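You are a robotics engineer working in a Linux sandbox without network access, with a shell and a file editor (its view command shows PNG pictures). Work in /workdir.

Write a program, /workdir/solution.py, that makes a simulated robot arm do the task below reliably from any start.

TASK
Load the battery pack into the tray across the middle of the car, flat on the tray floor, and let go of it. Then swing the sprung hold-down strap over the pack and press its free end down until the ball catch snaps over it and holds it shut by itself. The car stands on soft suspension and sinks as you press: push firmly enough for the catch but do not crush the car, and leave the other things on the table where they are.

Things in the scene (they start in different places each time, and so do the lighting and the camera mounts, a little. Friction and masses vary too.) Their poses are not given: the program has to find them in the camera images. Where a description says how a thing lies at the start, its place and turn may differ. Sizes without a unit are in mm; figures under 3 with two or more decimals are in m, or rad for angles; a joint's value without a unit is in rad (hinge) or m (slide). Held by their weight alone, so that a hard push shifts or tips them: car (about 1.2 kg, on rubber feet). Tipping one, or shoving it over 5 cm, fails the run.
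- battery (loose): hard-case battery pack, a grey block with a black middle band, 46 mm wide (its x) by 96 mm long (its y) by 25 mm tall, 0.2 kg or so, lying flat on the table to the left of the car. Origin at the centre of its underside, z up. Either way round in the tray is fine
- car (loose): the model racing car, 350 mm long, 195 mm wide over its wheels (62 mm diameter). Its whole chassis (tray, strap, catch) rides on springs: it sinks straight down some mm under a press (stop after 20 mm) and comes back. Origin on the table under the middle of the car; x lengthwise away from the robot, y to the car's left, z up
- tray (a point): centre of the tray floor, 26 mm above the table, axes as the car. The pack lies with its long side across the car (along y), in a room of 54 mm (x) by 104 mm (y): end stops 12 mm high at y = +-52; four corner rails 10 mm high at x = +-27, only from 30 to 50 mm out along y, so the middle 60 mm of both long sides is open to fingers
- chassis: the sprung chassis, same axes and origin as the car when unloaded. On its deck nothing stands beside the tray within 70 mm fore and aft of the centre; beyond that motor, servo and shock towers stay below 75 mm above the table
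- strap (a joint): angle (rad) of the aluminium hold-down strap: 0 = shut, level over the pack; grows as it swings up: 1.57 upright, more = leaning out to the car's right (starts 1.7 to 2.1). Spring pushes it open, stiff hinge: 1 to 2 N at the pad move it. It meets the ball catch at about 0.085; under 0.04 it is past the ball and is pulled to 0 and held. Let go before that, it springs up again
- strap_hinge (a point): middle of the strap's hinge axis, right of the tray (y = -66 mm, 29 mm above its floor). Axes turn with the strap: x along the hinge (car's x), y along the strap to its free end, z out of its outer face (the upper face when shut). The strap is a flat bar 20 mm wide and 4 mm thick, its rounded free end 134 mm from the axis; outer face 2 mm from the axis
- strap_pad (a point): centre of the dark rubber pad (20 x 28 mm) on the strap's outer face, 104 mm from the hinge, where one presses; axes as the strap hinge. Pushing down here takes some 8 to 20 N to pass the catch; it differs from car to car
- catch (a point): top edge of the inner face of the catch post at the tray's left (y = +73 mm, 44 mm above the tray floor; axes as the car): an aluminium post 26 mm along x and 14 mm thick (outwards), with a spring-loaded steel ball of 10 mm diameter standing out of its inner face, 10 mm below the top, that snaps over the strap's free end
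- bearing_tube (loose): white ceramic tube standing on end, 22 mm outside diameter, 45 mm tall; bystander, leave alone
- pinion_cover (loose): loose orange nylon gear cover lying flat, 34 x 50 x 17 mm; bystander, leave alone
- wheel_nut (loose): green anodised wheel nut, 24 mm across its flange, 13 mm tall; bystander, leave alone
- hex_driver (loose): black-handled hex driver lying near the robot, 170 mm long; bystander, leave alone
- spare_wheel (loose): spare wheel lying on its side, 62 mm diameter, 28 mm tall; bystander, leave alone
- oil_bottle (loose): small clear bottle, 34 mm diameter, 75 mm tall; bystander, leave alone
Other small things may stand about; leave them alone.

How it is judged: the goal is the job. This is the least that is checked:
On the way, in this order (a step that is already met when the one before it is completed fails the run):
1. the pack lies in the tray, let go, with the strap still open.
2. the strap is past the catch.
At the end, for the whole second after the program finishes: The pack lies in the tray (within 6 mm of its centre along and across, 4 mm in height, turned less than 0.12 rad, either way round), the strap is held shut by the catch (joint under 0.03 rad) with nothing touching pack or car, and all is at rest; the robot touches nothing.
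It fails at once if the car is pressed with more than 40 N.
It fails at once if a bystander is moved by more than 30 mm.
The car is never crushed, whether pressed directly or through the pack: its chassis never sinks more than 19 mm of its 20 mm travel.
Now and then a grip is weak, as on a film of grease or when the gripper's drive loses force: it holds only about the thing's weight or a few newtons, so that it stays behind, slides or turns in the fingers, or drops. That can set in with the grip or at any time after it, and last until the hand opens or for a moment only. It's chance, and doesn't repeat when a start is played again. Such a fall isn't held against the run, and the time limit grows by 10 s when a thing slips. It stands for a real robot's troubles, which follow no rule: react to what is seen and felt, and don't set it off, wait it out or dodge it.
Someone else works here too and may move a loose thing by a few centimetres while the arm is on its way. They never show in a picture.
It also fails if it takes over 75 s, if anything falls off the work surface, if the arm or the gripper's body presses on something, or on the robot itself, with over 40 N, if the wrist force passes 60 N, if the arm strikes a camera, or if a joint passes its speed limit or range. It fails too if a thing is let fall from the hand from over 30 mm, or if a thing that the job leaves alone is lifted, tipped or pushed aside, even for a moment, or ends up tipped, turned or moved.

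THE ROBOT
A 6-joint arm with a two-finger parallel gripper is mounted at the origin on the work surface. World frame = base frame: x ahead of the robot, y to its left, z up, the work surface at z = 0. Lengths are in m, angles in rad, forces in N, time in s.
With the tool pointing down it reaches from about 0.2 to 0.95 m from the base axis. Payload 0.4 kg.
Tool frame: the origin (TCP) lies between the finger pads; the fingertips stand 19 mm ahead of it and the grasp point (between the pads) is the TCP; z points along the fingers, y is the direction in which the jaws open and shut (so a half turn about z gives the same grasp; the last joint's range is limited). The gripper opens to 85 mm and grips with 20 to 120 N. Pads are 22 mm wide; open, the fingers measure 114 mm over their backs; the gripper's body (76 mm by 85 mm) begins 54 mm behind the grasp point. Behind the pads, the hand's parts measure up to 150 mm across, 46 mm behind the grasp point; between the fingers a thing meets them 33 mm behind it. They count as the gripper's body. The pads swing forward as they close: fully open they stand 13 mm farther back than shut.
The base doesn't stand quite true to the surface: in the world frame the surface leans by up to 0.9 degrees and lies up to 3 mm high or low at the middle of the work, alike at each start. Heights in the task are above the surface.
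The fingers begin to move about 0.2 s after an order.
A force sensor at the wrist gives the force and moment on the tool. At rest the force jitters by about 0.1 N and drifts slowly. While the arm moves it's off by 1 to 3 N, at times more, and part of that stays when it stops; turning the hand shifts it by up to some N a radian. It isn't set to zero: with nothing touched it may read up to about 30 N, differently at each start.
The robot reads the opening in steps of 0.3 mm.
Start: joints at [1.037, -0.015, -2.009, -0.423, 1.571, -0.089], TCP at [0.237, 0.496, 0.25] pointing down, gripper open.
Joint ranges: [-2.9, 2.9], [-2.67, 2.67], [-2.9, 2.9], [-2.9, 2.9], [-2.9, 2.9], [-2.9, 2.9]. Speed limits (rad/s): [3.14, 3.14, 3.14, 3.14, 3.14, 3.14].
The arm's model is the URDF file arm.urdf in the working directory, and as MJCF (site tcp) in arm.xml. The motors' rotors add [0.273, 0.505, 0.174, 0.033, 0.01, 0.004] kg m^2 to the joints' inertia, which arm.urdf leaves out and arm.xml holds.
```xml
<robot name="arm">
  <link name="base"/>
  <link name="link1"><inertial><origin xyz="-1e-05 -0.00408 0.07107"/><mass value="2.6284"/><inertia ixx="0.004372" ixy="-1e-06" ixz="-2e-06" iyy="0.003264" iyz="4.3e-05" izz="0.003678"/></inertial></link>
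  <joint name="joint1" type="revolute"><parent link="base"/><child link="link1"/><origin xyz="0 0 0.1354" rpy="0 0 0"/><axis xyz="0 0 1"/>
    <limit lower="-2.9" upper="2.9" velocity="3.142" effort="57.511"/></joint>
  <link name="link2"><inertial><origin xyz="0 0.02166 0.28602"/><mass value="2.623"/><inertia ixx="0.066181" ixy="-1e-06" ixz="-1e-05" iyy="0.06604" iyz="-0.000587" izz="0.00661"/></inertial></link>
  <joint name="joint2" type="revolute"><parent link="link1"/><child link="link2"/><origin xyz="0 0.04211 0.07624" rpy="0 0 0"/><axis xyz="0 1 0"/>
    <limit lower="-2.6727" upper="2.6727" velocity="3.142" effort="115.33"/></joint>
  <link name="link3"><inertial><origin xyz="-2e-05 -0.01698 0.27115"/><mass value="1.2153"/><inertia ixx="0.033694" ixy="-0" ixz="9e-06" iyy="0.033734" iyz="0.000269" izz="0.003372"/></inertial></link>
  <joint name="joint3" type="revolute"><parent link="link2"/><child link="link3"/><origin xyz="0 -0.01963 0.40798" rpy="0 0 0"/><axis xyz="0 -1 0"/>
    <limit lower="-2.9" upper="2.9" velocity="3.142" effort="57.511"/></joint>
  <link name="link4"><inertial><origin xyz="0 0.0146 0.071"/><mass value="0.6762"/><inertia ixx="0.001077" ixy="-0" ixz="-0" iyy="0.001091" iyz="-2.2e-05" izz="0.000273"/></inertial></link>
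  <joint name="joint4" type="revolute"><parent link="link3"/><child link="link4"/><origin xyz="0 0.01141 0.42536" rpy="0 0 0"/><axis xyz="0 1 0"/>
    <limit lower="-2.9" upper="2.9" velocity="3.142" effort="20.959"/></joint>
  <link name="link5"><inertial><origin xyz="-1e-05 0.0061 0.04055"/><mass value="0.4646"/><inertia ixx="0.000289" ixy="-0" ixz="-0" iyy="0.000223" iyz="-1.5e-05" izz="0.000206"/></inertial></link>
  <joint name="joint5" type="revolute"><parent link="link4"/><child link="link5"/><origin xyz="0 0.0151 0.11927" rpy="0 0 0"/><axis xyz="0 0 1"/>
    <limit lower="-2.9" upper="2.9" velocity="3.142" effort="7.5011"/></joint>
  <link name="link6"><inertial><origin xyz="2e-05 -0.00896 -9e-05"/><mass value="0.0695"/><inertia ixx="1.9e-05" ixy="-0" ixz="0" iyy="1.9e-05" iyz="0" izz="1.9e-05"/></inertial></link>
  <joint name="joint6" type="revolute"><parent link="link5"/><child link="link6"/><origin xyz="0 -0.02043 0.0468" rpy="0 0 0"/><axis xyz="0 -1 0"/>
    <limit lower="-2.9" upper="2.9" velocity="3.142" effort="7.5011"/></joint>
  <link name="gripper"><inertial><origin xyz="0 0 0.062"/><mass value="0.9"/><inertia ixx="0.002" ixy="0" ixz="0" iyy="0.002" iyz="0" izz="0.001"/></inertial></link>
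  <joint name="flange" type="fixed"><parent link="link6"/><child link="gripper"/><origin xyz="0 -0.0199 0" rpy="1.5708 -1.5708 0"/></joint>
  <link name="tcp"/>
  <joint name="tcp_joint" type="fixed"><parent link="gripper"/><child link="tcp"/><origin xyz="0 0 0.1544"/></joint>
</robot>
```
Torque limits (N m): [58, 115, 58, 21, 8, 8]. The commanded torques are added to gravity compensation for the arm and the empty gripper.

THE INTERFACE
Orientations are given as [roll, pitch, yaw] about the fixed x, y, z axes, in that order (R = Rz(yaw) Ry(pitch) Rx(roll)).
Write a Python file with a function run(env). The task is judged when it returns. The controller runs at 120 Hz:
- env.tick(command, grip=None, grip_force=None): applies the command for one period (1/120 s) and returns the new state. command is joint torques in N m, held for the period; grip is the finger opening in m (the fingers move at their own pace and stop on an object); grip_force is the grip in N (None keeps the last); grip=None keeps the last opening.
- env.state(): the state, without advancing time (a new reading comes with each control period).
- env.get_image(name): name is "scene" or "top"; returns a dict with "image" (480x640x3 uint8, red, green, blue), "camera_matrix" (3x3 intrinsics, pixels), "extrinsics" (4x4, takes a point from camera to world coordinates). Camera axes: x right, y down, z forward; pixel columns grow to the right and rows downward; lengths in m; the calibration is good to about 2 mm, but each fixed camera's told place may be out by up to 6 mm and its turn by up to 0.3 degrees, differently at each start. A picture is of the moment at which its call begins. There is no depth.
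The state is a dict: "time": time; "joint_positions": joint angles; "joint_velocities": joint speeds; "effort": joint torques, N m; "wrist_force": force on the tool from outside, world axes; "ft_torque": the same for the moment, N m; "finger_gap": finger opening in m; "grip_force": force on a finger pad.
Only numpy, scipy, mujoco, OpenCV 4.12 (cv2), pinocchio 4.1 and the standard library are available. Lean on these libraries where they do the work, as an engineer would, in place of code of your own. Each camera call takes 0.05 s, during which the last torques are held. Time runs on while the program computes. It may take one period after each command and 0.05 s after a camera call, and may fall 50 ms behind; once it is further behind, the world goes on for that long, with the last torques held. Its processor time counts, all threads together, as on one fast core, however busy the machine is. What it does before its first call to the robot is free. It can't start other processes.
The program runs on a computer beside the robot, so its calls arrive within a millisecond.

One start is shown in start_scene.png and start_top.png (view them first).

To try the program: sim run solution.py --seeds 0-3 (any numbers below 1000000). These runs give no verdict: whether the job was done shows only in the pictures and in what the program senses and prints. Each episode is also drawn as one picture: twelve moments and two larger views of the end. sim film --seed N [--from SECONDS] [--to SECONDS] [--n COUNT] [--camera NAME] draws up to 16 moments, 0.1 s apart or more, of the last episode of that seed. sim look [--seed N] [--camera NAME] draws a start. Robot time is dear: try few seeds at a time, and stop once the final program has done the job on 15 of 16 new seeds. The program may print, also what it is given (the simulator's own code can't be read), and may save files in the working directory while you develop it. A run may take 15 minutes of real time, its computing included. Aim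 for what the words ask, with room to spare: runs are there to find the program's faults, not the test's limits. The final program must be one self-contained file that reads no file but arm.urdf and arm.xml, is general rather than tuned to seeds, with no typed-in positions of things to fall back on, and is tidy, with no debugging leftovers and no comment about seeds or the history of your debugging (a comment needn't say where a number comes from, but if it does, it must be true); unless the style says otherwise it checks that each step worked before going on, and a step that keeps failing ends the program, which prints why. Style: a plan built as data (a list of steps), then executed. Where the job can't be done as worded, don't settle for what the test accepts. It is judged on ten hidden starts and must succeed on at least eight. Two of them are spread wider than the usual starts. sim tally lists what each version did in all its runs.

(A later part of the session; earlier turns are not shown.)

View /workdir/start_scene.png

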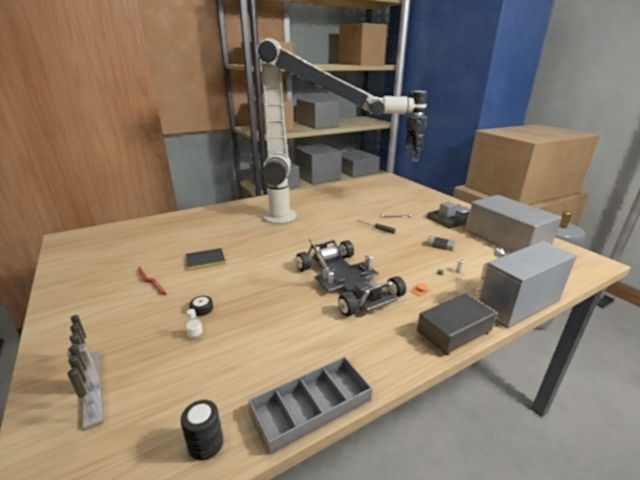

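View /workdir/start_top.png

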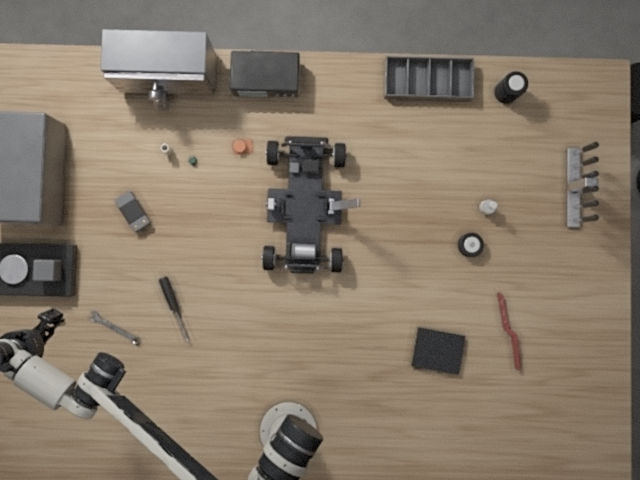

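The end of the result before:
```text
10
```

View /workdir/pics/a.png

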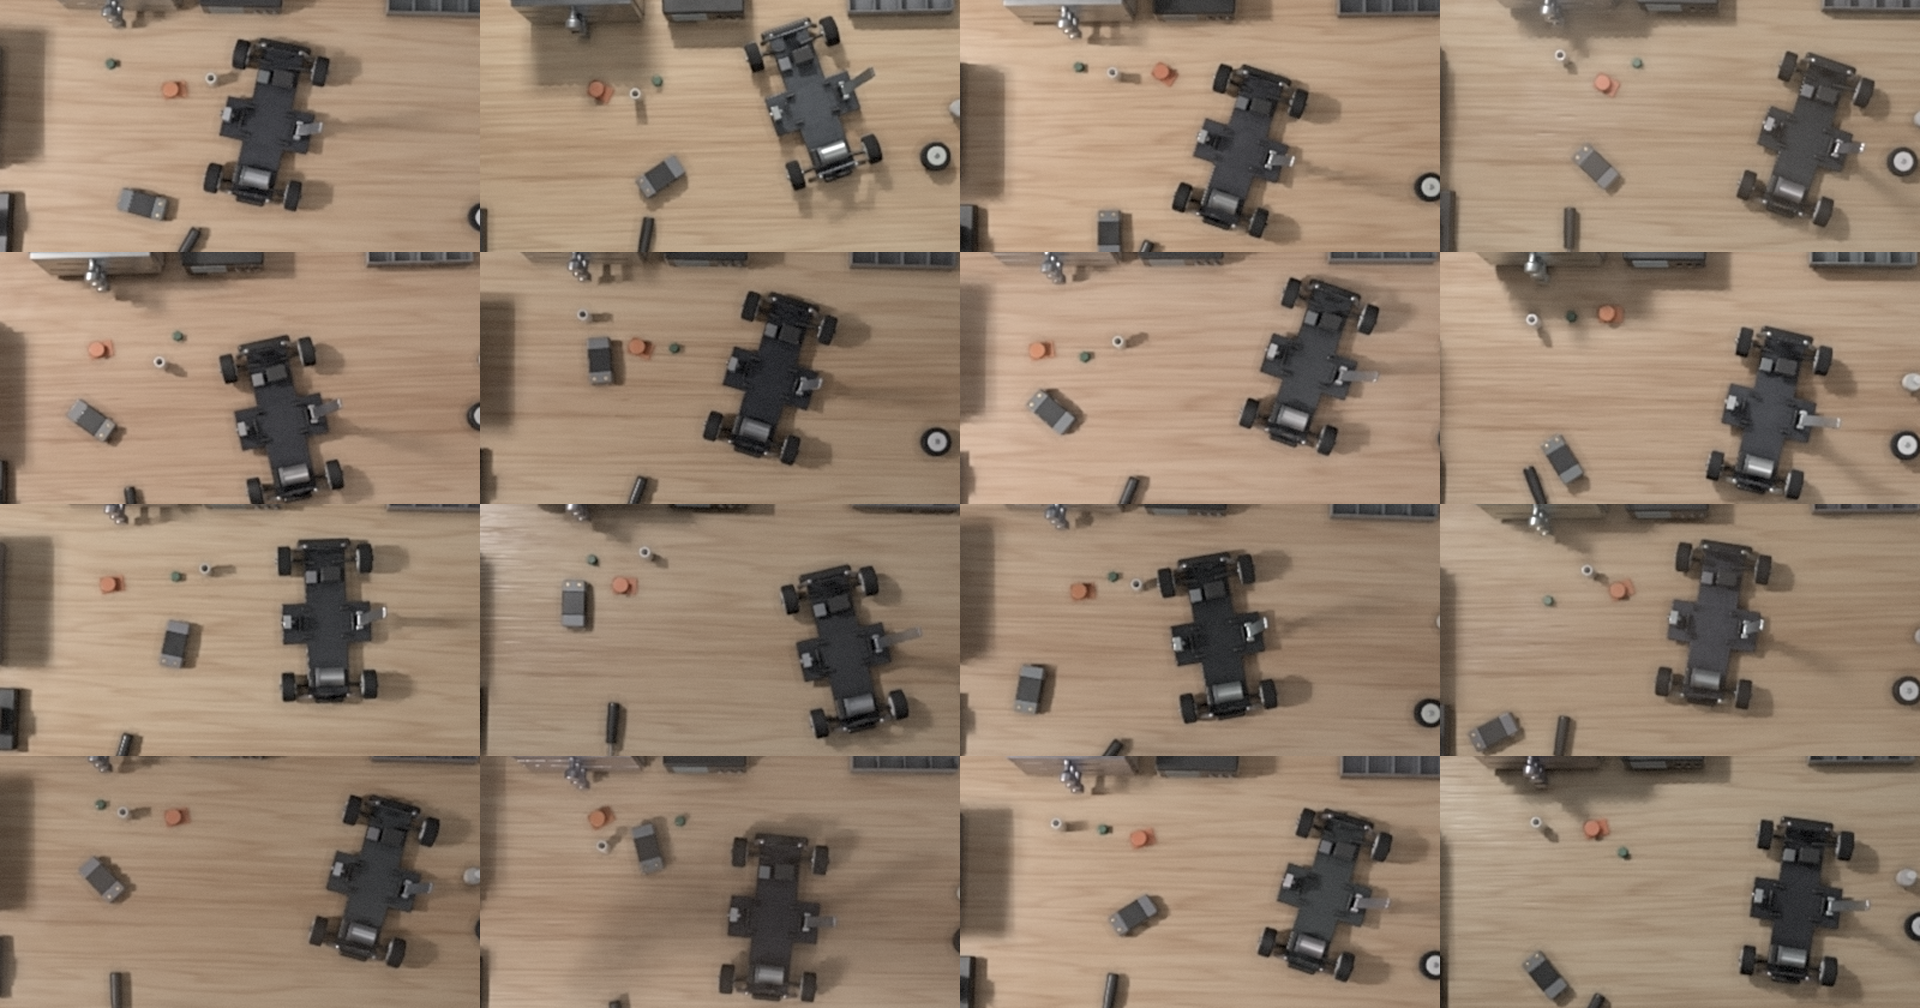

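```bash
cd /workdir; cat > dev/vis.py <<'E'
import itertools
import cv2
import numpy as np
from scipy.spatial.transform import Rotation
MM = 1e-3
EX, EY, EZ = np.eye(3)
PACK_HALF = np.array([23, 48, 12.5]) * MM
BAND_HALF = 27 * MM
TRAY_FLOOR = 26 * MM

def frame(position=(0, 0, 0), turn=(0, 0, 0)):
    """Homogeneous transform(s) from position(s) and rotation vector(s)."""
    position, turn = np.broadcast_arrays(position, turn)
    out = np.zeros(position.shape[:-1] + (4, 4))
    out[..., :3, :3] = Rotation.from_rotvec(np.array(turn, float)).as_matrix()
    out[..., :3, 3] = position
    out[..., 3, 3] = 1
    return out

def apply(pose, points):
    return points @ np.swapaxes(pose[..., :3, :3], -1, -2) + pose[..., None, :3, 3]

def grid(*axes):
    return np.array(list(itertools.product(*axes)), float)

def yaw_of(pose):
    return np.arctan2(pose[1, 0], pose[0, 0])

class View:
    def __init__(self, shot, correction):
        self.matrix = shot["camera_matrix"]
        self.pose = shot["extrinsics"] @ correction
        log = cv2.log(shot["image"].astype(np.float32) + 25)
        self.features = cv2.merge([shot["image"].astype(np.float32) @ np.float32([.5,.4,.1]), log[..., 0] - log[..., 2]])
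        self.features /= np.median(self.features[200:380:4, 120:520:4], axis=(0, 1))
        self.image=shot['image']
    def project(self, poses, points):
        to_pixels = (self.matrix @ np.linalg.inv(self.pose)[:3] @ poses).astype(np.float32)
        p = apply(to_pixels, points.astype(np.float32))
        return p[..., :2] / p[..., 2:]
    def sample(self, poses, points):
        pixels = self.project(poses.reshape(-1, 4, 4), points)
        f = cv2.remap(self.features, pixels, None, cv2.INTER_CUBIC, borderMode=cv2.BORDER_REPLICATE)
        return f[..., 0], f[..., 1]
    def eye(self, pose):
        return (np.linalg.inv(pose) @ self.pose)[:3, 3]
    def straddle(self, pose, edges):
        """Point pairs on both sides of edges (start, end, outward direction)."""
        eye = self.eye(pose)
        start, end, outward = np.array(edges).transpose(1,0,2)
        normal = np.cross(end - start, eye - start)
        normal *= (np.sign((normal * outward).sum(1)) / np.linalg.norm(normal, axis=1))[:,None]
        normal *= 0.8 * np.linalg.norm(eye) / self.matrix[0, 0]
        counts = np.ceil(np.linalg.norm(end - start, axis=1) / (4 * MM)).astype(int)
        index = np.repeat(np.arange(len(counts)), counts)
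        share = np.concatenate([(np.arange(n) + 0.5) / n for n in counts])[:, None]
        points = start[index] + share * (end - start)[index]
        return points - normal[index], points + normal[index]
    def contrast(self, poses, pairs):
        (l0, c0), (l1, c1) = (self.sample(poses, side) for side in pairs)
        return l1 - l0, c1 - c0

def box_outline(centre, half, eye):
    edges = []
    for along, a, b in ((EX, EY, EZ), (EY, EZ, EX), (EZ, EX, EY)):
        for n1, n2 in itertools.product((a, -a), (b, -b)):
            middle = centre + (n1 + n2) * half
            if ((eye - middle) @ n1) * ((eye - middle) @ n2) < 0:
                edges.append((middle - along * half, middle + along * half, n1 + n2))
    return edges

def unhidden(pairs, eye, boxes, front_only=False):
    points = pairs[1]
    keep = np.ones(len(points), bool)
    for centre, half in boxes:
        t = np.array([centre - half - eye, centre + half - eye])[:, None] / (points - eye)
        enter, leave = t.min(0).max(1), t.max(0).min(1)
        keep &= (enter > leave) | (front_only & (enter > 1))
    return pairs[0][keep], pairs[1][keep]

def soft(c):
    return c / np.sqrt(np.abs(c) + 0.05)

def search(score, pose, spread, idle=lambda: None, rounds=14, count=160):
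    rng = np.random.default_rng(0)
    mean, cov = np.zeros(6), np.diag(np.square(spread))
    for _ in range(rounds):
        steps = rng.multivariate_normal(mean, cov, count)
        scores = score(pose @ frame(steps[:, :3], steps[:, 3:]))
        best = steps[np.argsort(-scores)[:count // 10]]
        cov = 0.15 * cov + 0.85 * (best - mean).T @ (best - mean) / len(best)
        mean = best.mean(0)
        idle()
    pose = pose @ frame(mean[:3], mean[3:])
    return pose, score(pose)[0]

PADS = (np.array([0, 0, 2]) * MM, np.array([11, 7, 17]) * MM)
BACKS = (np.array([0, 0, -1]) * MM, np.array([8, 13.5, 14]) * MM)
LINKS = (np.array([0, 0, -40]) * MM, np.array([19, 30, 22]) * MM)
def finger_pairs(view, pose):
    eye = view.eye(pose)
    a = unhidden(view.straddle(pose, box_outline(*PADS, eye)), eye, [BACKS, LINKS])
    b = unhidden(view.straddle(pose, box_outline(*BACKS, eye)), eye, [PADS, LINKS])
    return [np.vstack(s) for s in zip(a, b)]

def find_fingers(view, pose):
    pairs = finger_pairs(view, pose)
    pixel = np.linalg.norm(view.eye(pose)) / view.matrix[0, 0]
    for steps in (np.arange(-8, 8.1, 0.8), np.arange(-0.8, 0.81, 0.08)):
        poses = frame(grid(steps, steps, [0]) * pixel @ view.pose[:3, :3].T) @ pose
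        scores = soft(view.contrast(poses, pairs)[0]).mean(1)
        pose = poses[scores.argmax()]
    return pose, scores.max()

def car_edges(eye):
    edges = []
    for sx, sy in itertools.product((1, -1), repeat=2):
        m = np.array([sx, sy, 1]) * MM
        for a, b, out in (((42, 48, 25), (42, 88, 25), EX), ((20, 91, 25), (40, 91, 25), EY), ((48, 42, 25), (84, 42, 25), EY)):
            edges.append((a * m, b * m, out * m))
        hub = (130, 84, 31) * m
        across = np.cross(EY, eye - hub)
        across /= np.linalg.norm(across)
        for out in (across, -across):
            edges.append((hub + (30.5 * out - 10 * EY) * MM, hub + (30.5 * out + 10 * EY) * MM, out))
        towards = np.cross(across, EY)
        far = -np.sign((eye - hub)[1]) * EY
        for side in (1, -1):
            rim = [hub + side * (13 * far + 29 * (np.cos(t) * towards + np.sin(t) * across)) * MM for t in np.linspace(-1, 1, 5)]
            edges += [(a, b, side * far) for a, b in zip(rim, rim[1:])]
    return edges

def car_score(views, pose):
    pairs = [v.straddle(pose, car_edges(v.eye(pose))) for v in views]
    return lambda poses: np.mean([soft(v.contrast(poses, p)[0]).mean(1) for v, p in zip(views, pairs)], 0)

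def level_poses(points, yaw):
    poses = np.tile(frame(turn=yaw * EZ), (len(points), 1, 1))
    poses[:, :3, 3] = points
    return poses

def dark_spots(top, height, step, radius):
    x, y = np.meshgrid(np.arange(0.22, 0.85, step), np.arange(-0.5, 0.58, step))
    points = np.c_[x.ravel(), y.ravel(), np.full(x.size, height)]
    for offset in grid([0, -radius, radius], [0, -radius, radius], [0]):
        u, v = np.rint(top.project(frame(offset), points)).astype(int).T
        light, tint = top.features[v.clip(0, 479), u.clip(0, 639)].T
        points = points[(light < 0.75) & (tint < 0.55)]
    return points

def spot_car(top):
    dark = np.vstack([grid([-145, -115, 115, 145], [-84, 84], [45]), grid([-70, -35, 35, 70, 140], [-30, 30], [26]), grid([-30, 30], [-78, 78], [26])]) * MM
    bare = np.vstack([grid([-82, -58, 58, 82], [-85, -60, 60, 85], [26]), grid([-130, 130], [-112, 112], [26]), grid([-176, 176], [-84, 84], [26])]) * MM
    points = dark_spots(top, TRAY_FLOOR, 8 * MM, 10 * MM) - TRAY_FLOOR * EZ
    found = []
    for yaw in np.arange(-1.2, 1.2, 0.06):
        poses = level_poses(points, yaw)
        scores = top.sample(poses, bare)[1].clip(0, 1).mean(1) - top.sample(poses, dark)[1].clip(0, 1).mean(1)
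        found.append((scores.max(), poses[scores.argmax()]))
    return max(found, key=lambda f: f[0])

def pack_pattern(top, poses):
    band, tint = top.sample(poses, grid([-15, 0, 15], [-19, 0, 19], [12.5]) * MM)
    ends, tint2 = top.sample(poses, grid([-15, 0, 15], [-37, 37], [12.5]) * MM)
    return (ends.min(1) - band.max(1)) - (band.max(1) - band.min(1))*.5 - 0.3 * (np.maximum(tint.max(1), tint2.max(1))-.5).clip(0)

def spot_pack(top):
    points = dark_spots(top, 25 * MM, 5 * MM, 11 * MM) - 12.5 * MM * EZ
    found = []
    for yaw in np.arange(0, np.pi, 0.13):
        poses = level_poses(points, yaw)
        scores = pack_pattern(top, poses)
        found.append((scores.max(), poses[scores.argmax()]))
    return sorted(found, key=lambda f: -f[0])

def pack_pairs(view, pose, hidden=()):
    eye = view.eye(pose)
    band = []
    for normal, along in ((EZ, EX), (EX, EZ), (-EX, EZ)):
        if eye @ normal > 0.3 * np.linalg.norm(eye):
            for out in (EY, -EY):
                middle = normal * PACK_HALF + out * BAND_HALF
                band.append((middle - 0.85 * along * PACK_HALF, middle + 0.85 * along * PACK_HALF, out))
    return [unhidden(view.straddle(pose, e), eye, hidden) for e in (band, box_outline(np.zeros(3), PACK_HALF, eye))]

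def pack_score(views, pose, hidden=()):
    pairs = [pack_pairs(v, pose, hidden) for v in views]
    def score(poses):
        total = 0
        for view, (band, outline) in zip(views, pairs):
            light, tint = view.contrast(poses, outline)
            total += soft(view.contrast(poses, band)[0]).mean(1) + soft(np.hypot(light, 0.5 * tint.clip(0))).mean(1)
        return total / len(views)
    return score
E
cat > dev/tv.py <<'E'
from vis import *
import pickle,glob,time
np.set_printoptions(precision=2,suppress=True,linewidth=170)
def crop(v,pose,pairs,r,S=240):
    o=v.project(pose,np.zeros((1,3)))[0]-r;Z=S/2/r
    im=cv2.warpAffine(v.image[...,::-1].copy(),np.array([[Z,0,-Z*o[0]],[0,Z,-Z*o[1]]],float),(S,S),flags=cv2.INTER_CUBIC)
    for a,b in pairs:
        for u in v.project(pose,(a+b)/2): cv2.circle(im,tuple(((u-o)*Z).round().astype(int).tolist()),1,(0,255,0),-1)
    return im
def sheet(T,n,fn):
    T=T+[T[0]*0]*(-len(T)%n);cv2.imwrite(fn,np.vstack([np.hstack(T[i:i+n]) for i in range(0,len(T),n)]))
if __name__=='__main__':
  T=[]
  for f in sorted(glob.glob('data/t1_*')):
    print(f)
    for s in pickle.load(open(f,'rb'))[0]:
        if s['gap']>.002: continue
        P=np.eye(4);P[:3,3],P[:3,:3]=s['tcp'];o=[]
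        for n in('top','scene'):
            v=View(s[n],np.eye(4));Q,sc=find_fingers(v,P);z=np.zeros((1,3))
            o+=[v.project(Q,z)[0]-v.project(P,z)[0],round(sc,2)];T.append(crop(v,Q,[finger_pairs(v,P)],18))
        print(P[:3,3],P[:3,2],*o)
  ds=[{n:d[n][0] for n in('top','scene')} for d in (pickle.load(open(f,'rb')) for f in sorted(glob.glob('data/g_*')))]
  C=[]
  for d in ds:
    t=time.time();top,sc=[View(d[n],np.eye(4)) for n in('top','scene')];t0=time.time()
    s,car=spot_car(top);t1=time.time();car,s2=search(car_score([top],car),car,[.004,.004,0,0,0,.03]);t2=time.time()
    c2,s3=search(car_score([sc],car),car,[.004,.004,0,0,0,0])
    F=spot_pack(top);t3=time.time();p=F[0][1];sec=[f[0] for f in F if np.linalg.norm(f[1][:3,3]-p[:3,3])>.03][0]
    p,s4=search(pack_score([top],p),p,[.003,.003,0,0,0,.1]);p2,s5=search(pack_score([sc],p),p,[.006,.006,.003,0,0,0])
    print(np.array([s,s2,s3,F[0][0],sec,s4,s5]),np.diff([t,t0,t1,t2,t3]),car[:2,3],p[:2,3])
    T+=[crop(top,p,pack_pairs(top,p),28),crop(sc,p2,pack_pairs(sc,p2),22)]
    C+=[crop(v,c,[v.straddle(c,car_edges(v.eye(c)))],80,480) for v,c in((top,car),(sc,c2))]
  sheet(T,8,'pics/a.png');sheet(C[:8],4,'pics/b.png')
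E
OMP_NUM_THREADS=1 python3 dev/tv.py
```

View /workdir/pics/a.png

View /workdir/pics/b.png

```text
data/t1_4355138.pkl
[0.45 0.2  0.12] [ 0.   -0.84 -0.54] [-1.06  1.06] 0.74 [-0.32 -2.99] 0.57
Traceback (most recent call last):
  File "/workdir/dev/tv.py", line 20, in <module>
    v=View(s[n],np.eye(4));Q,sc=find_fingers(v,P);z=np.zeros((1,3))
                                ~~~~~~~~~~~~^^^^^
  File "/workdir/dev/vis.py", line 111, in find_fingers
    scores = soft(view.contrast(poses, pairs)[0]).mean(1)
                  ~~~~~~~~~~~~~^^^^^^^^^^^^^^
  File "/workdir/dev/vis.py", line 60, in contrast
    (l0, c0), (l1, c1) = (self.sample(poses, side) for side in pairs)
    ^^^^^^^^^^^^^^^^^^
  File "/workdir/dev/vis.py", line 60, in <genexpr>
    (l0, c0), (l1, c1) = (self.sample(poses, side) for side in pairs)
                          ~~~~~~~~~~~^^^^^^^^^^^^^
  File "/workdir/dev/vis.py", line 43, in sample
    f = cv2.remap(self.features, pixels, None, cv2.INTER_CUBIC, borderMode=cv2.BORDER_REPLICATE)
cv2.error: OpenCV(4.12.0) /io/opencv/modules/imgproc/src/imgwarp.cpp:1703: error: (-215:Assertion failed) !_map1.empty() in function 'remap'
```

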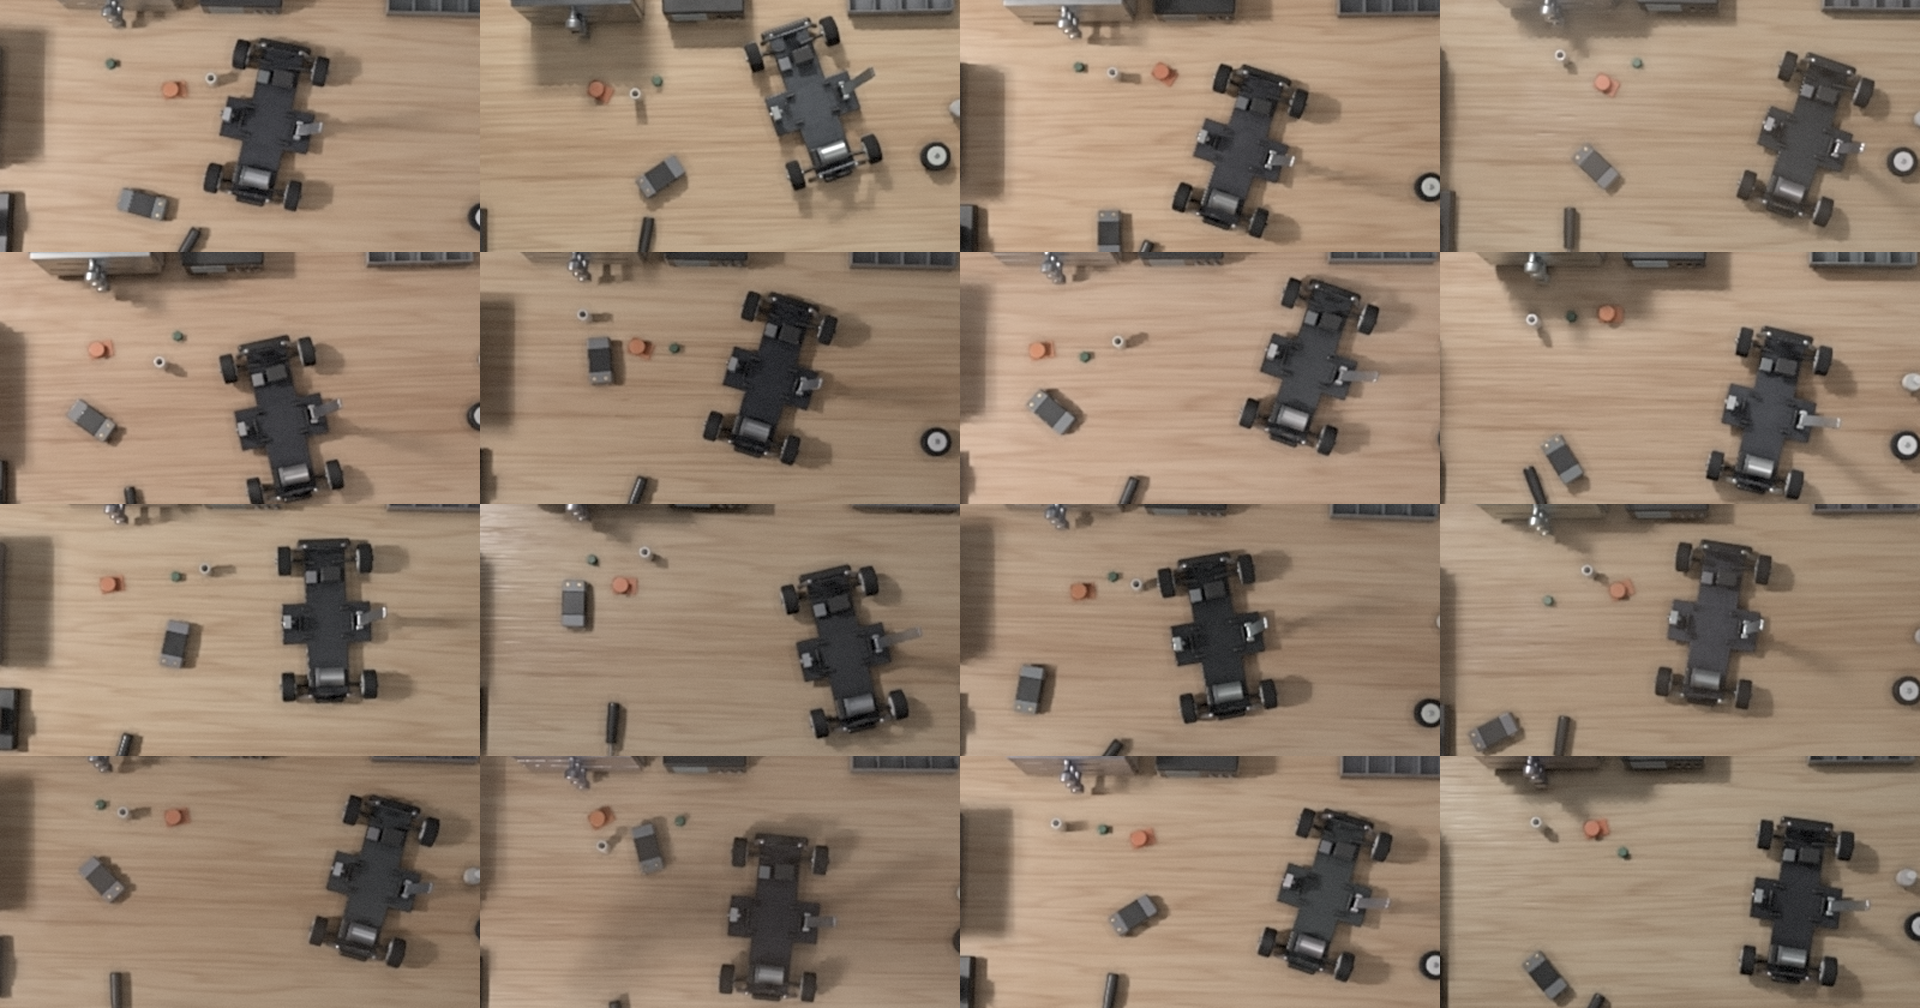

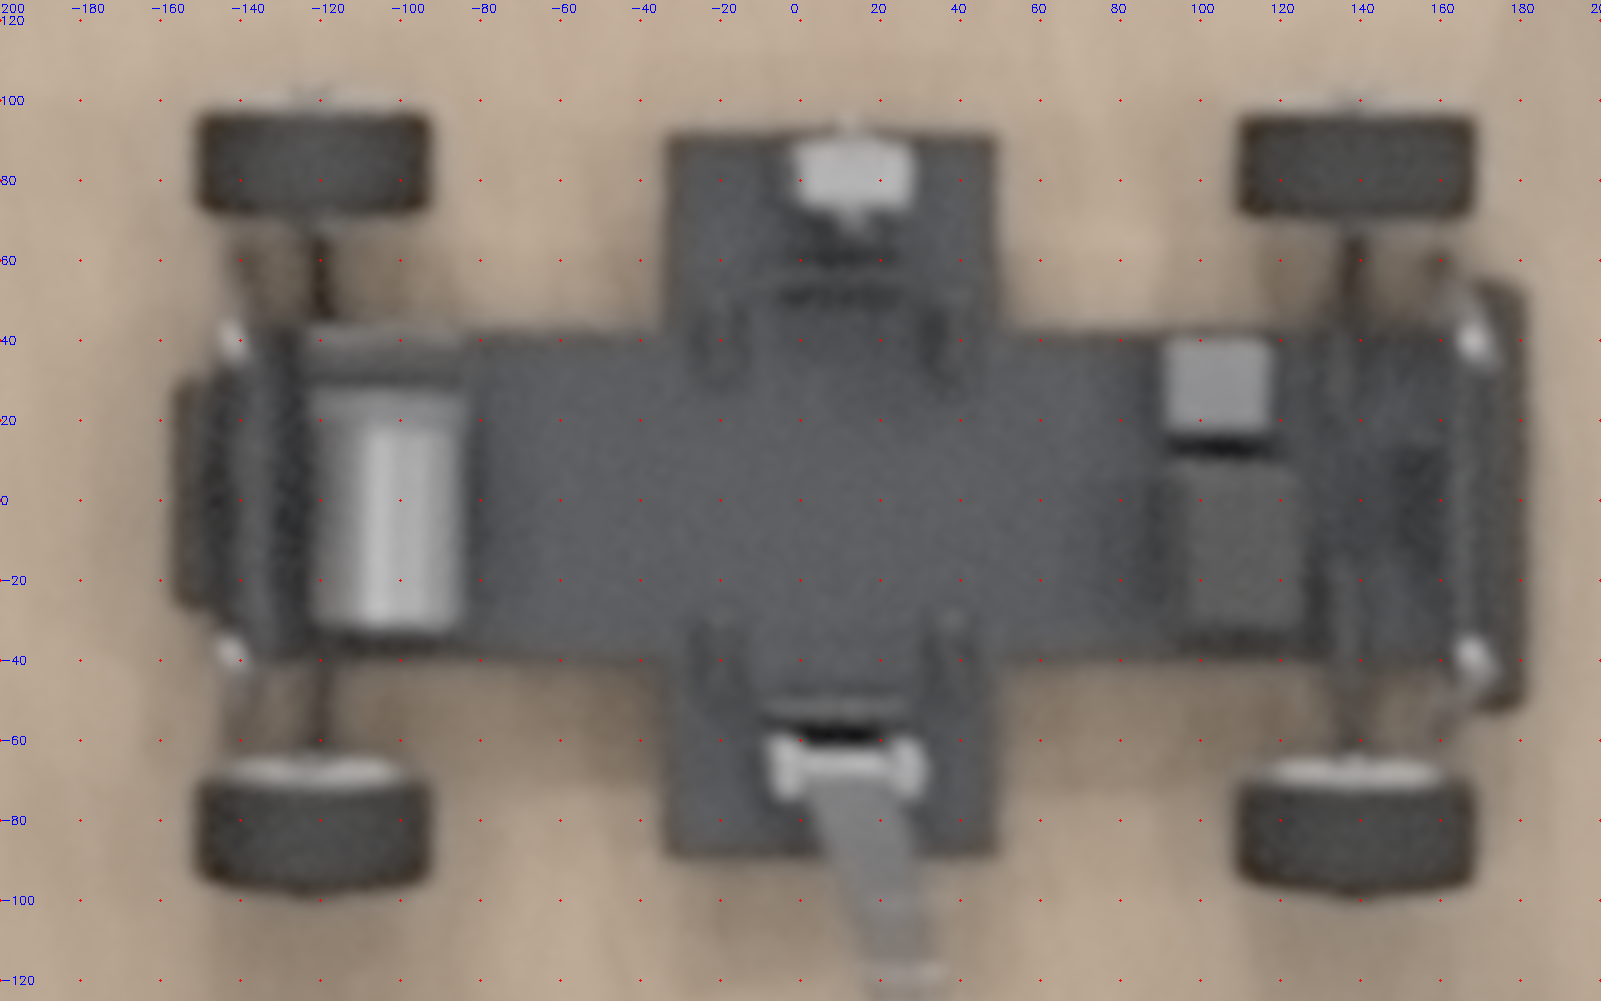

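```bash
cd /workdir; sed -i "s/if s\['gap'\]>.002: continue/if s['gap']>.002 or s['tcp'][1][2,2]<-.9: continue/" dev/tv.py; OMP_NUM_THREADS=1 python3 dev/tv.py && python3 -c "
import cv2,numpy as np
cv2.imwrite('pics/a.png',np.vstack([cv2.imread('pics/a.png'),cv2.imread('pics/b.png')[:480]]))"
```

View /workdir/pics/a.png

```text
data/t1_4355138.pkl
[0.45 0.2  0.12] [ 0.   -0.84 -0.54] [-1.06  1.06] 0.74 [-0.32 -2.99] 0.57
[ 0.4  -0.25  0.2 ] [-0.   -0.84 -0.54] [-1.87  2.03] 0.61 [ 0.16 -2.55] 0.52
data/t1_4442346.pkl
[0.42 0.25 0.14] [ 0.   -0.84 -0.54] [-1.15 -0.33] 0.67 [-0.41 -0.89] 0.54
[0.58 0.16 0.14] [ 0.   -0.84 -0.54] [-0.89 -0.16] 0.69 [4.08 2.93] 0.42
[0.42 0.14 0.14] [-0.   -0.84 -0.54] [-1.54 -0.08] 0.73 [-0.4  -0.97] 0.6
[0.42 0.2  0.2 ] [-0.    0.84 -0.54] [ 0.65 -0.24] 0.63 [-1.55 -0.33] 0.66
[0.58 0.2  0.24] [-0.    0.84 -0.54] [ 0.98 -0.16] 0.6 [-1.57 -0.41] 0.63
[0.96 0.45 0.31 0.43 0.36 0.65 0.53] [0.02 0.04 0.05 0.07] [0.6  0.02] [0.49 0.12]
[0.94 0.44 0.1  0.28 0.11 0.76 0.91] [0.01 0.04 0.05 0.07] [ 0.64 -0.13] [0.5  0.19]
[0.9  0.48 0.4  0.27 0.24 0.8  0.85] [0.01 0.04 0.05 0.08] [ 0.54 -0.01] [0.38 0.26]
[0.71 0.4  0.37 0.2  0.17 0.55 0.51] [0.01 0.03 0.04 0.07] [ 0.56 -0.18] [0.38 0.57]
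[ 0.94  0.49  0.38  0.29 -0.    0.75  0.96] [0.01 0.04 0.05 0.08] [ 0.52 -0.03] [0.53 0.37]
[0.97 0.5  0.45 0.36 0.24 0.8  0.84] [0.01 0.04 0.05 0.08] [ 0.6  -0.05] [0.64 0.3 ]
[0.93 0.48 0.34 0.34 0.3  0.63 0.67] [0.01 0.03 0.05 0.07] [ 0.62 -0.18] [0.39 0.58]
[0.97 0.44 0.31 0.33 0.21 0.66 0.69] [0.01 0.04 0.04 0.07] [ 0.53 -0.13] [0.43 0.29]
[0.92 0.5  0.42 0.33 0.13 0.79 0.91] [0.01 0.04 0.04 0.07] [ 0.6 -0.1] [0.54 0.21]
[0.96 0.37 0.29 0.26 0.01 0.83 0.82] [0.01 0.04 0.04 0.07] [ 0.53 -0.2 ] [0.62 0.36]
[0.97 0.52 0.33 0.32 0.25 0.86 0.73] [0.01 0.04 0.05 0.08] [0.57 0.  ] [0.46 0.39]
[0.82 0.38 0.33 0.18 0.07 0.53 0.69] [0.01 0.04 0.05 0.08] [ 0.61 -0.01] [0.39 0.45]
[0.91 0.39 0.36 0.27 0.25 0.51 0.73] [0.01 0.04 0.04 0.08] [ 0.58 -0.23] [0.38 0.58]
[ 0.67  0.45  0.27  0.17 -0.02  0.69  0.7 ] [0.01 0.04 0.05 0.08] [ 0.52 -0.07] [0.67 0.2 ]
```

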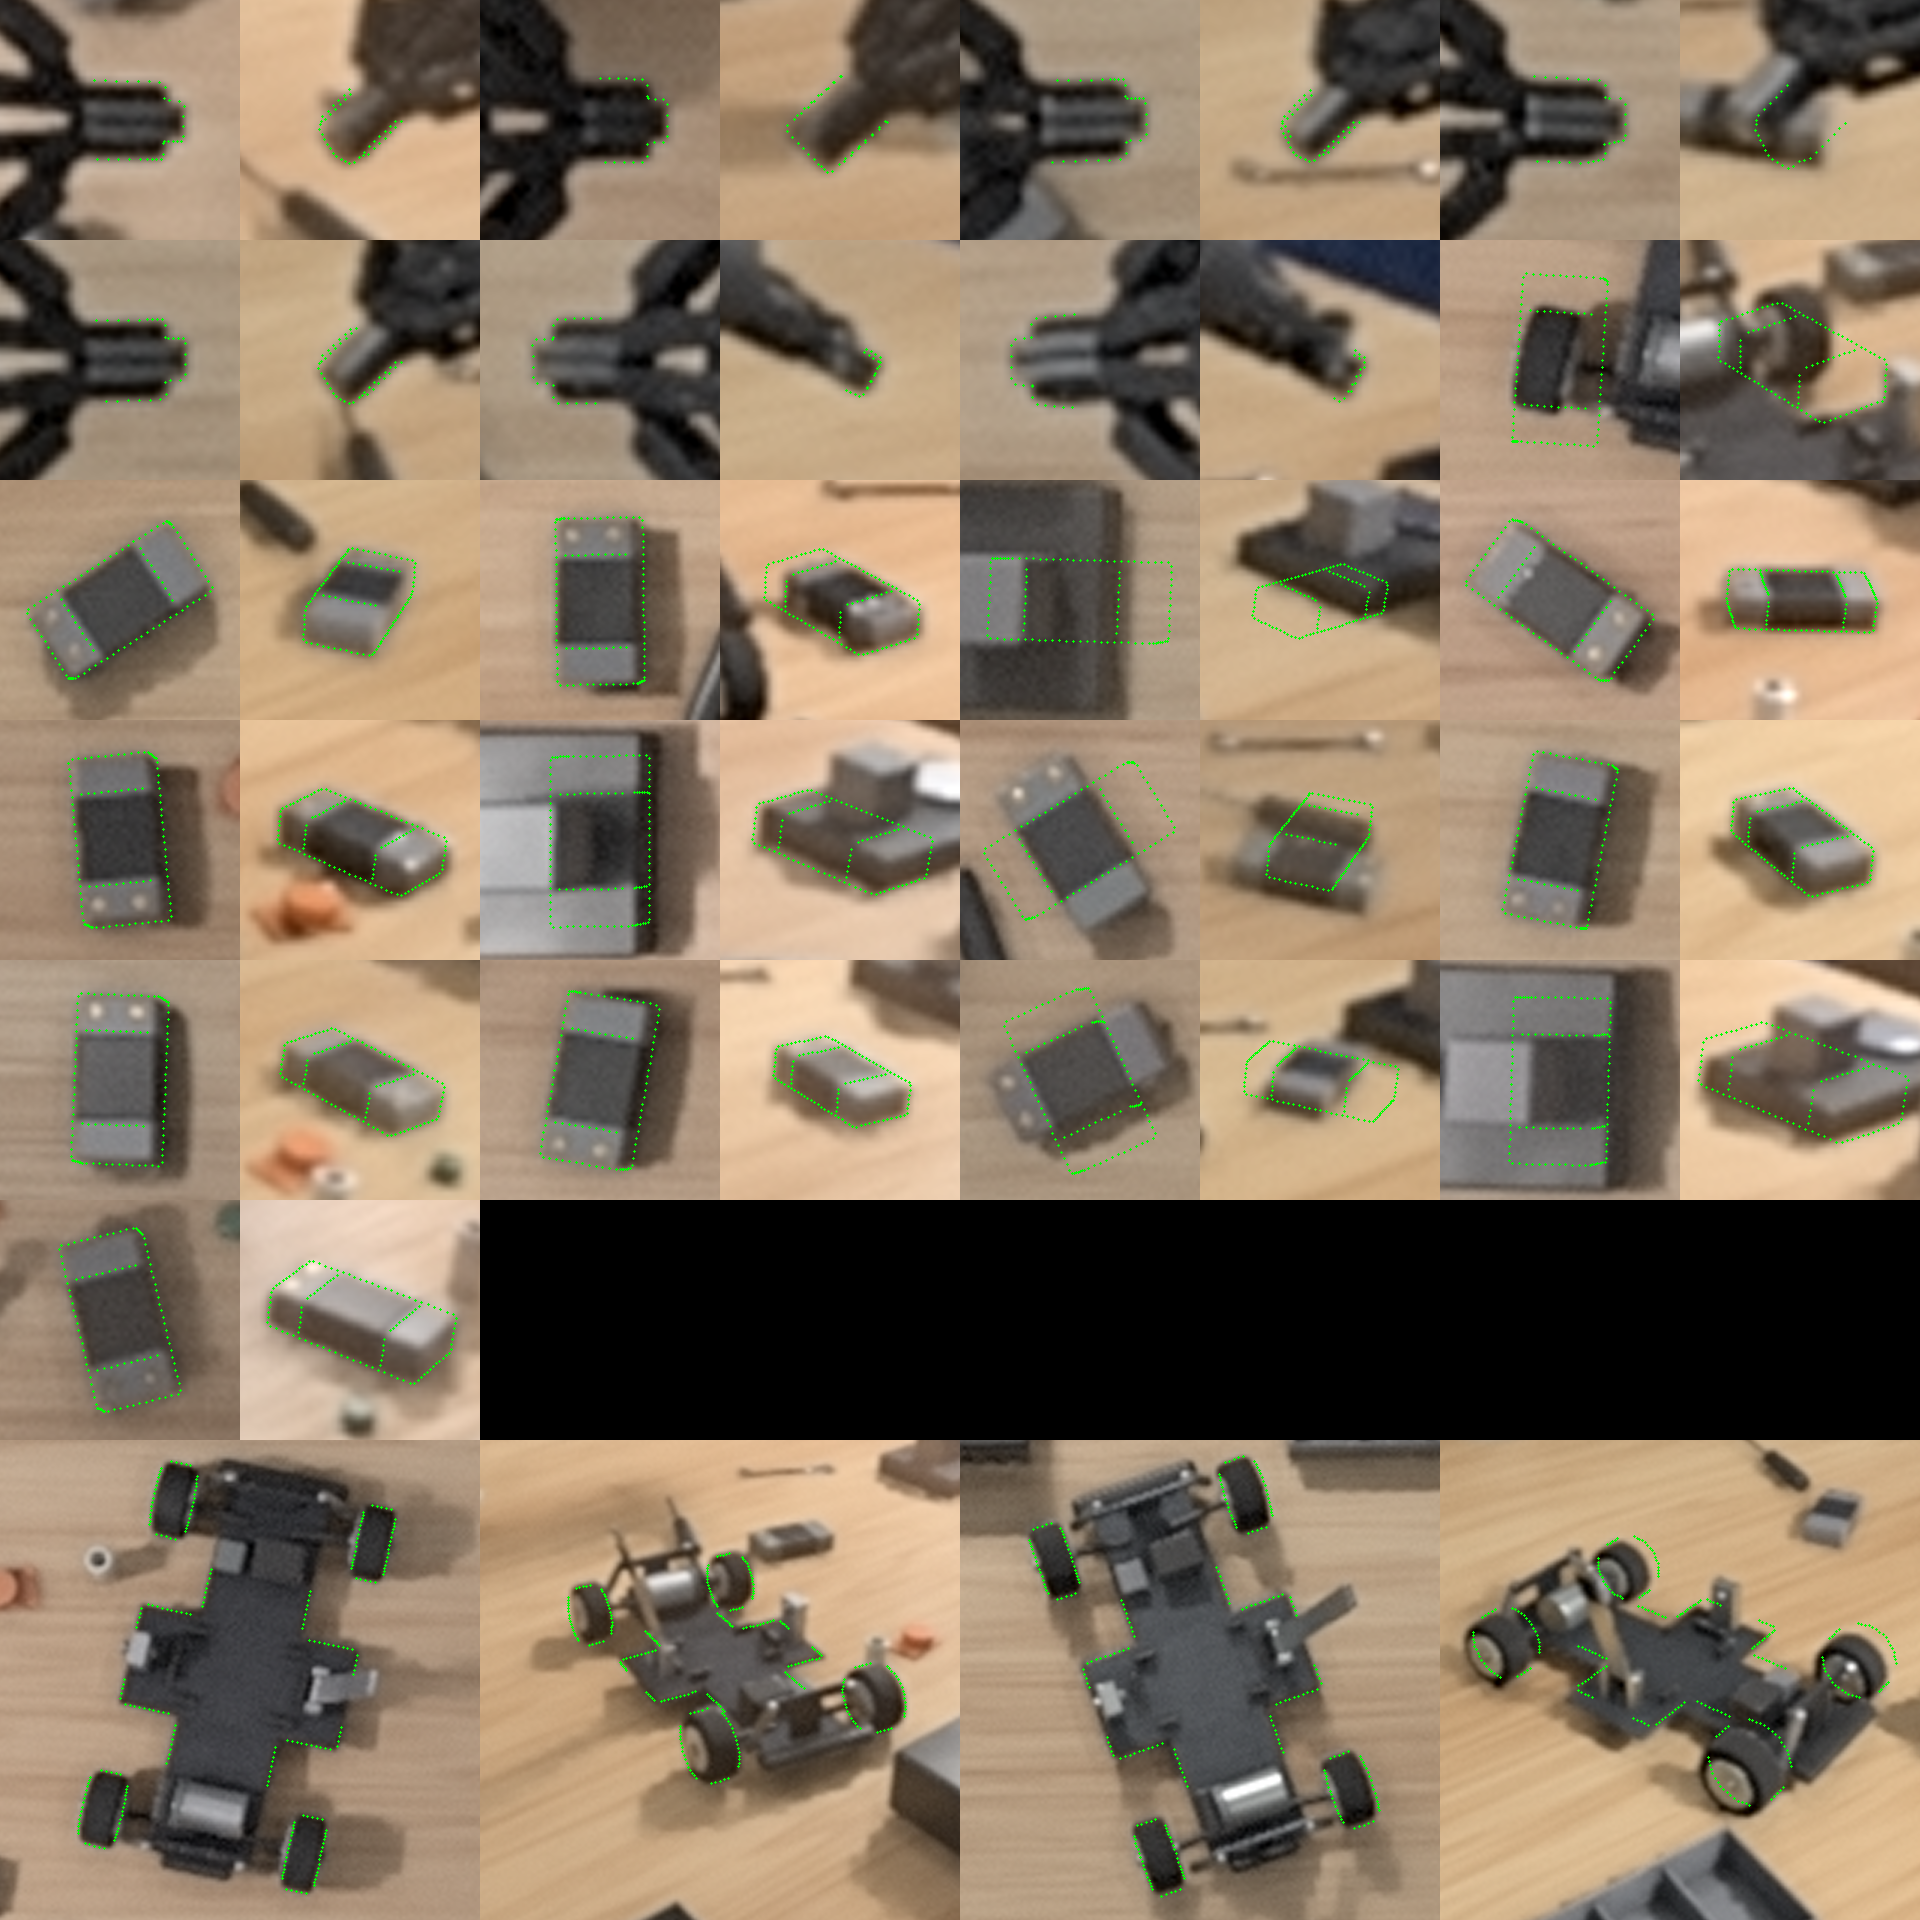

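```bash
cd /workdir; python3 - <<'E'
s=open('dev/vis.py').read()
a=s.index("        log = cv2.log");b=s.index("        self.image=shot")
s=s[:a]+'''        image = shot["image"].astype(np.float32)
        light = image @ np.float32([0.5, 0.4, 0.1])
        tint = cv2.log((image[..., 0] + 25) / (image[..., 2] + 25))
        table = np.s_[220:380:4, 120:480:4]
        tint -= np.percentile(tint[::6, ::6], 15)
        self.features = cv2.merge([light / np.median(light[table]), tint / np.median(tint[table])])
'''+s[b:]
s=s.replace("normal *= 0.8 * np","normal *= np").replace("return points - normal[index], points + normal[index]","return points - (0.8+BLOOM) * normal[index], points + (0.8-BLOOM) * normal[index]").replace("MM = 1e-3\n","MM = 1e-3\nBLOOM=.35\n")
a=s.index("def pack_pattern");b=s.index("def spot_pack")
s=s[:a]+'''def pack_pattern(top, poses):
    band, band_tint = top.sample(poses, grid([-15, 15], [-19, 0, 19], [12.5]) * MM)
    ends, end_tint = top.sample(poses, grid([-16, 0, 16], [-37, 37], [12.5]) * MM)
    around = np.vstack([grid([-34, 34], [-38, 38], [6]), grid([-17, 17], [-58, 58], [6])])
    beside, beside_tint = top.sample(poses, around * MM)
    grey = ends.min(1)
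    contrast = (1 - band.max(1) / (grey + 0.01)) / 0.25
    woody = (np.hstack([band_tint, end_tint]) - 0.4).clip(0).mean(1)
    distinct = np.maximum((beside_tint - 0.3) / 0.4, (1 - beside / (grey[:, None] + 0.01)) / 0.25)
    return np.tanh(contrast).clip(0) * distinct.clip(0, 1).mean(1) - 4 * woody - np.ptp(band, axis=1)

'''+s[b:]
open('dev/vis.py','w').write(s)
E
sed -i 's/>.03\]\[0\]/>.06]+[0];sec=sec[0]/' dev/tv.py
cat > dev/tf.py <<'E'
import vis,pickle,glob
from vis import *
np.set_printoptions(precision=2,suppress=True,linewidth=170)
S=[]
for f in sorted(glob.glob('data/t1_*')):
    for s in pickle.load(open(f,'rb'))[0]:
        if s['gap']>.002 or s['tcp'][1][2,2]<-.9: continue
        P=np.eye(4);P[:3,3],P[:3,:3]=s['tcp'];S+=[(View(s[n],np.eye(4)),P) for n in('top','scene')]
del S[7]
def f(x):
    vis.PADS=(np.array([0,0,(x[0]-15)/2])*MM,np.array([x[1],x[2],(x[0]+15)/2])*MM)
    vis.BACKS=(np.array([0,0,(x[3]-15)/2])*MM,np.array([x[4],x[5],(x[3]+15)/2])*MM)
    return np.mean([find_fingers(*s)[1] for s in S])
x=np.array([19,11,7,13,8,13.5])
for it in range(2):
  for i in range(1,6):
    D=np.arange(-3,3.1,.5);r=np.array([f(x+d*np.eye(6)[i]) for d in D]);x[i]+=D[r.argmax()];print(i,x,r*10)
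E
OMP_NUM_THREADS=1 python3 dev/tv.py; python3 dev/tf.py
```

```text
data/t1_4355138.pkl
[0.45 0.2  0.12] [ 0.   -0.84 -0.54] [-0.73  1.22] 0.78 [-0.65 -2.59] 0.57
[ 0.4  -0.25  0.2 ] [-0.   -0.84 -0.54] [-1.63  1.95] 0.64 [-0.41 -1.89] 0.43
data/t1_4442346.pkl
[0.42 0.25 0.14] [ 0.   -0.84 -0.54] [-0.98 -0.41] 0.7 [-0.41 -0.89] 0.54
[0.58 0.16 0.14] [ 0.   -0.84 -0.54] [-0.73 -0.24] 0.74 [3.75 3.18] 0.4
[0.42 0.14 0.14] [-0.   -0.84 -0.54] [-1.29  0.  ] 0.77 [-0.64 -0.64] 0.59
[0.42 0.2  0.2 ] [-0.    0.84 -0.54] [ 0.41 -0.24] 0.66 [-1.22 -0.16] 0.66
[0.58 0.2  0.24] [-0.    0.84 -0.54] [ 0.65 -0.25] 0.61 [-1.24 -0.41] 0.62
[0.98 0.46 0.3  0.84 0.31 0.87 0.9 ] [0.01 0.04 0.05 0.09] [0.6  0.02] [0.43 0.27]
[0.98 0.45 0.11 0.86 0.09 0.89 0.94] [0.   0.04 0.05 0.08] [ 0.64 -0.13] [0.5  0.19]
[0.93 0.49 0.39 0.85 0.2  0.95 0.92] [0.   0.04 0.05 0.09] [ 0.54 -0.01] [0.38 0.26]
[0.83 0.39 0.38 0.7  0.14 0.75 0.93] [0.   0.04 0.05 0.09] [ 0.56 -0.18] [0.5  0.25]
[0.98 0.5  0.38 0.88 0.84 0.26 0.68] [0.   0.04 0.05 0.09] [ 0.52 -0.03] [ 0.55 -0.05]
[0.99 0.5  0.44 0.96 0.74 0.4  0.35] [0.   0.04 0.05 0.09] [ 0.6  -0.05] [ 0.67 -0.05]
[0.95 0.47 0.33 0.85 0.57 0.93 0.76] [0.01 0.04 0.05 0.09] [ 0.62 -0.18] [0.53 0.35]
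[0.99 0.44 0.31 0.87 0.09 0.82 0.78] [0.01 0.04 0.04 0.08] [ 0.53 -0.13] [0.43 0.29]
[0.93 0.52 0.41 0.97 0.87 0.38 0.21] [0.   0.04 0.04 0.08] [ 0.6 -0.1] [ 0.6  -0.13]
[0.98 0.4  0.28 0.94 0.79 0.2  0.36] [0.01 0.04 0.04 0.08] [ 0.53 -0.2 ] [ 0.53 -0.23]
[0.99 0.52 0.33 0.96 0.85 0.3  0.3 ] [0.01 0.03 0.04 0.08] [0.57 0.  ] [ 0.6  -0.01]
[0.86 0.38 0.33 0.74 0.21 0.87 1.02] [0.01 0.03 0.04 0.08] [ 0.61 -0.01] [0.39 0.45]
[0.95 0.41 0.36 0.94 0.8  0.4  0.43] [0.   0.04 0.04 0.08] [ 0.58 -0.23] [ 0.64 -0.22]
[0.81 0.43 0.26 0.79 0.29 0.8  0.69] [0.01 0.04 0.05 0.08] [ 0.52 -0.07] [0.67 0.2 ]
1 [19.  10.   7.  13.   8.  13.5] [6.31 6.34 6.39 6.43 6.44 6.42 6.4  6.34 6.26 6.26 6.22 6.12 6.06]
2 [19.  10.   6.  13.   8.  13.5] [6.32 6.34 6.38 6.42 6.46 6.45 6.44 6.45 6.41 6.32 6.24 6.19 6.14]
3 [19.  10.   6.  13.5  8.  13.5] [6.18 6.25 6.3  6.39 6.45 6.45 6.46 6.48 6.46 6.47 6.42 6.45 6.42]
4 [19.  10.   6.  13.5  7.  13.5] [6.2  6.27 6.39 6.48 6.5  6.49 6.48 6.45 6.42 6.39 6.44 6.37 6.28]
5 [19.  10.   6.  13.5  7.  13. ] [5.22 5.73 6.04 6.37 6.47 6.55 6.5  6.34 6.15 5.91 5.62 5.29 4.95]
1 [19.  10.   6.  13.5  7.  13. ] [6.34 6.34 6.39 6.44 6.49 6.52 6.55 6.48 6.44 6.34 6.36 6.33 6.24]
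2 [19.  10.   6.  13.5  7.  13. ] [6.01 6.11 6.36 6.38 6.42 6.49 6.55 6.52 6.53 6.47 6.49 6.41 6.35]
3 [19.  10.   6.  13.5  7.  13. ] [6.26 6.33 6.38 6.4  6.48 6.51 6.55 6.51 6.5  6.51 6.47 6.44 6.47]
4 [19.  10.   6.  13.5  7.5 13. ] [6.21 6.26 6.3  6.28 6.41 6.53 6.55 6.55 6.54 6.51 6.48 6.46 6.51]
5 [19.  10.   6.  13.5  7.5 13. ] [4.89 5.24 5.69 6.14 6.4  6.51 6.55 6.49 6.36 6.16 5.91 5.61 5.27]
```

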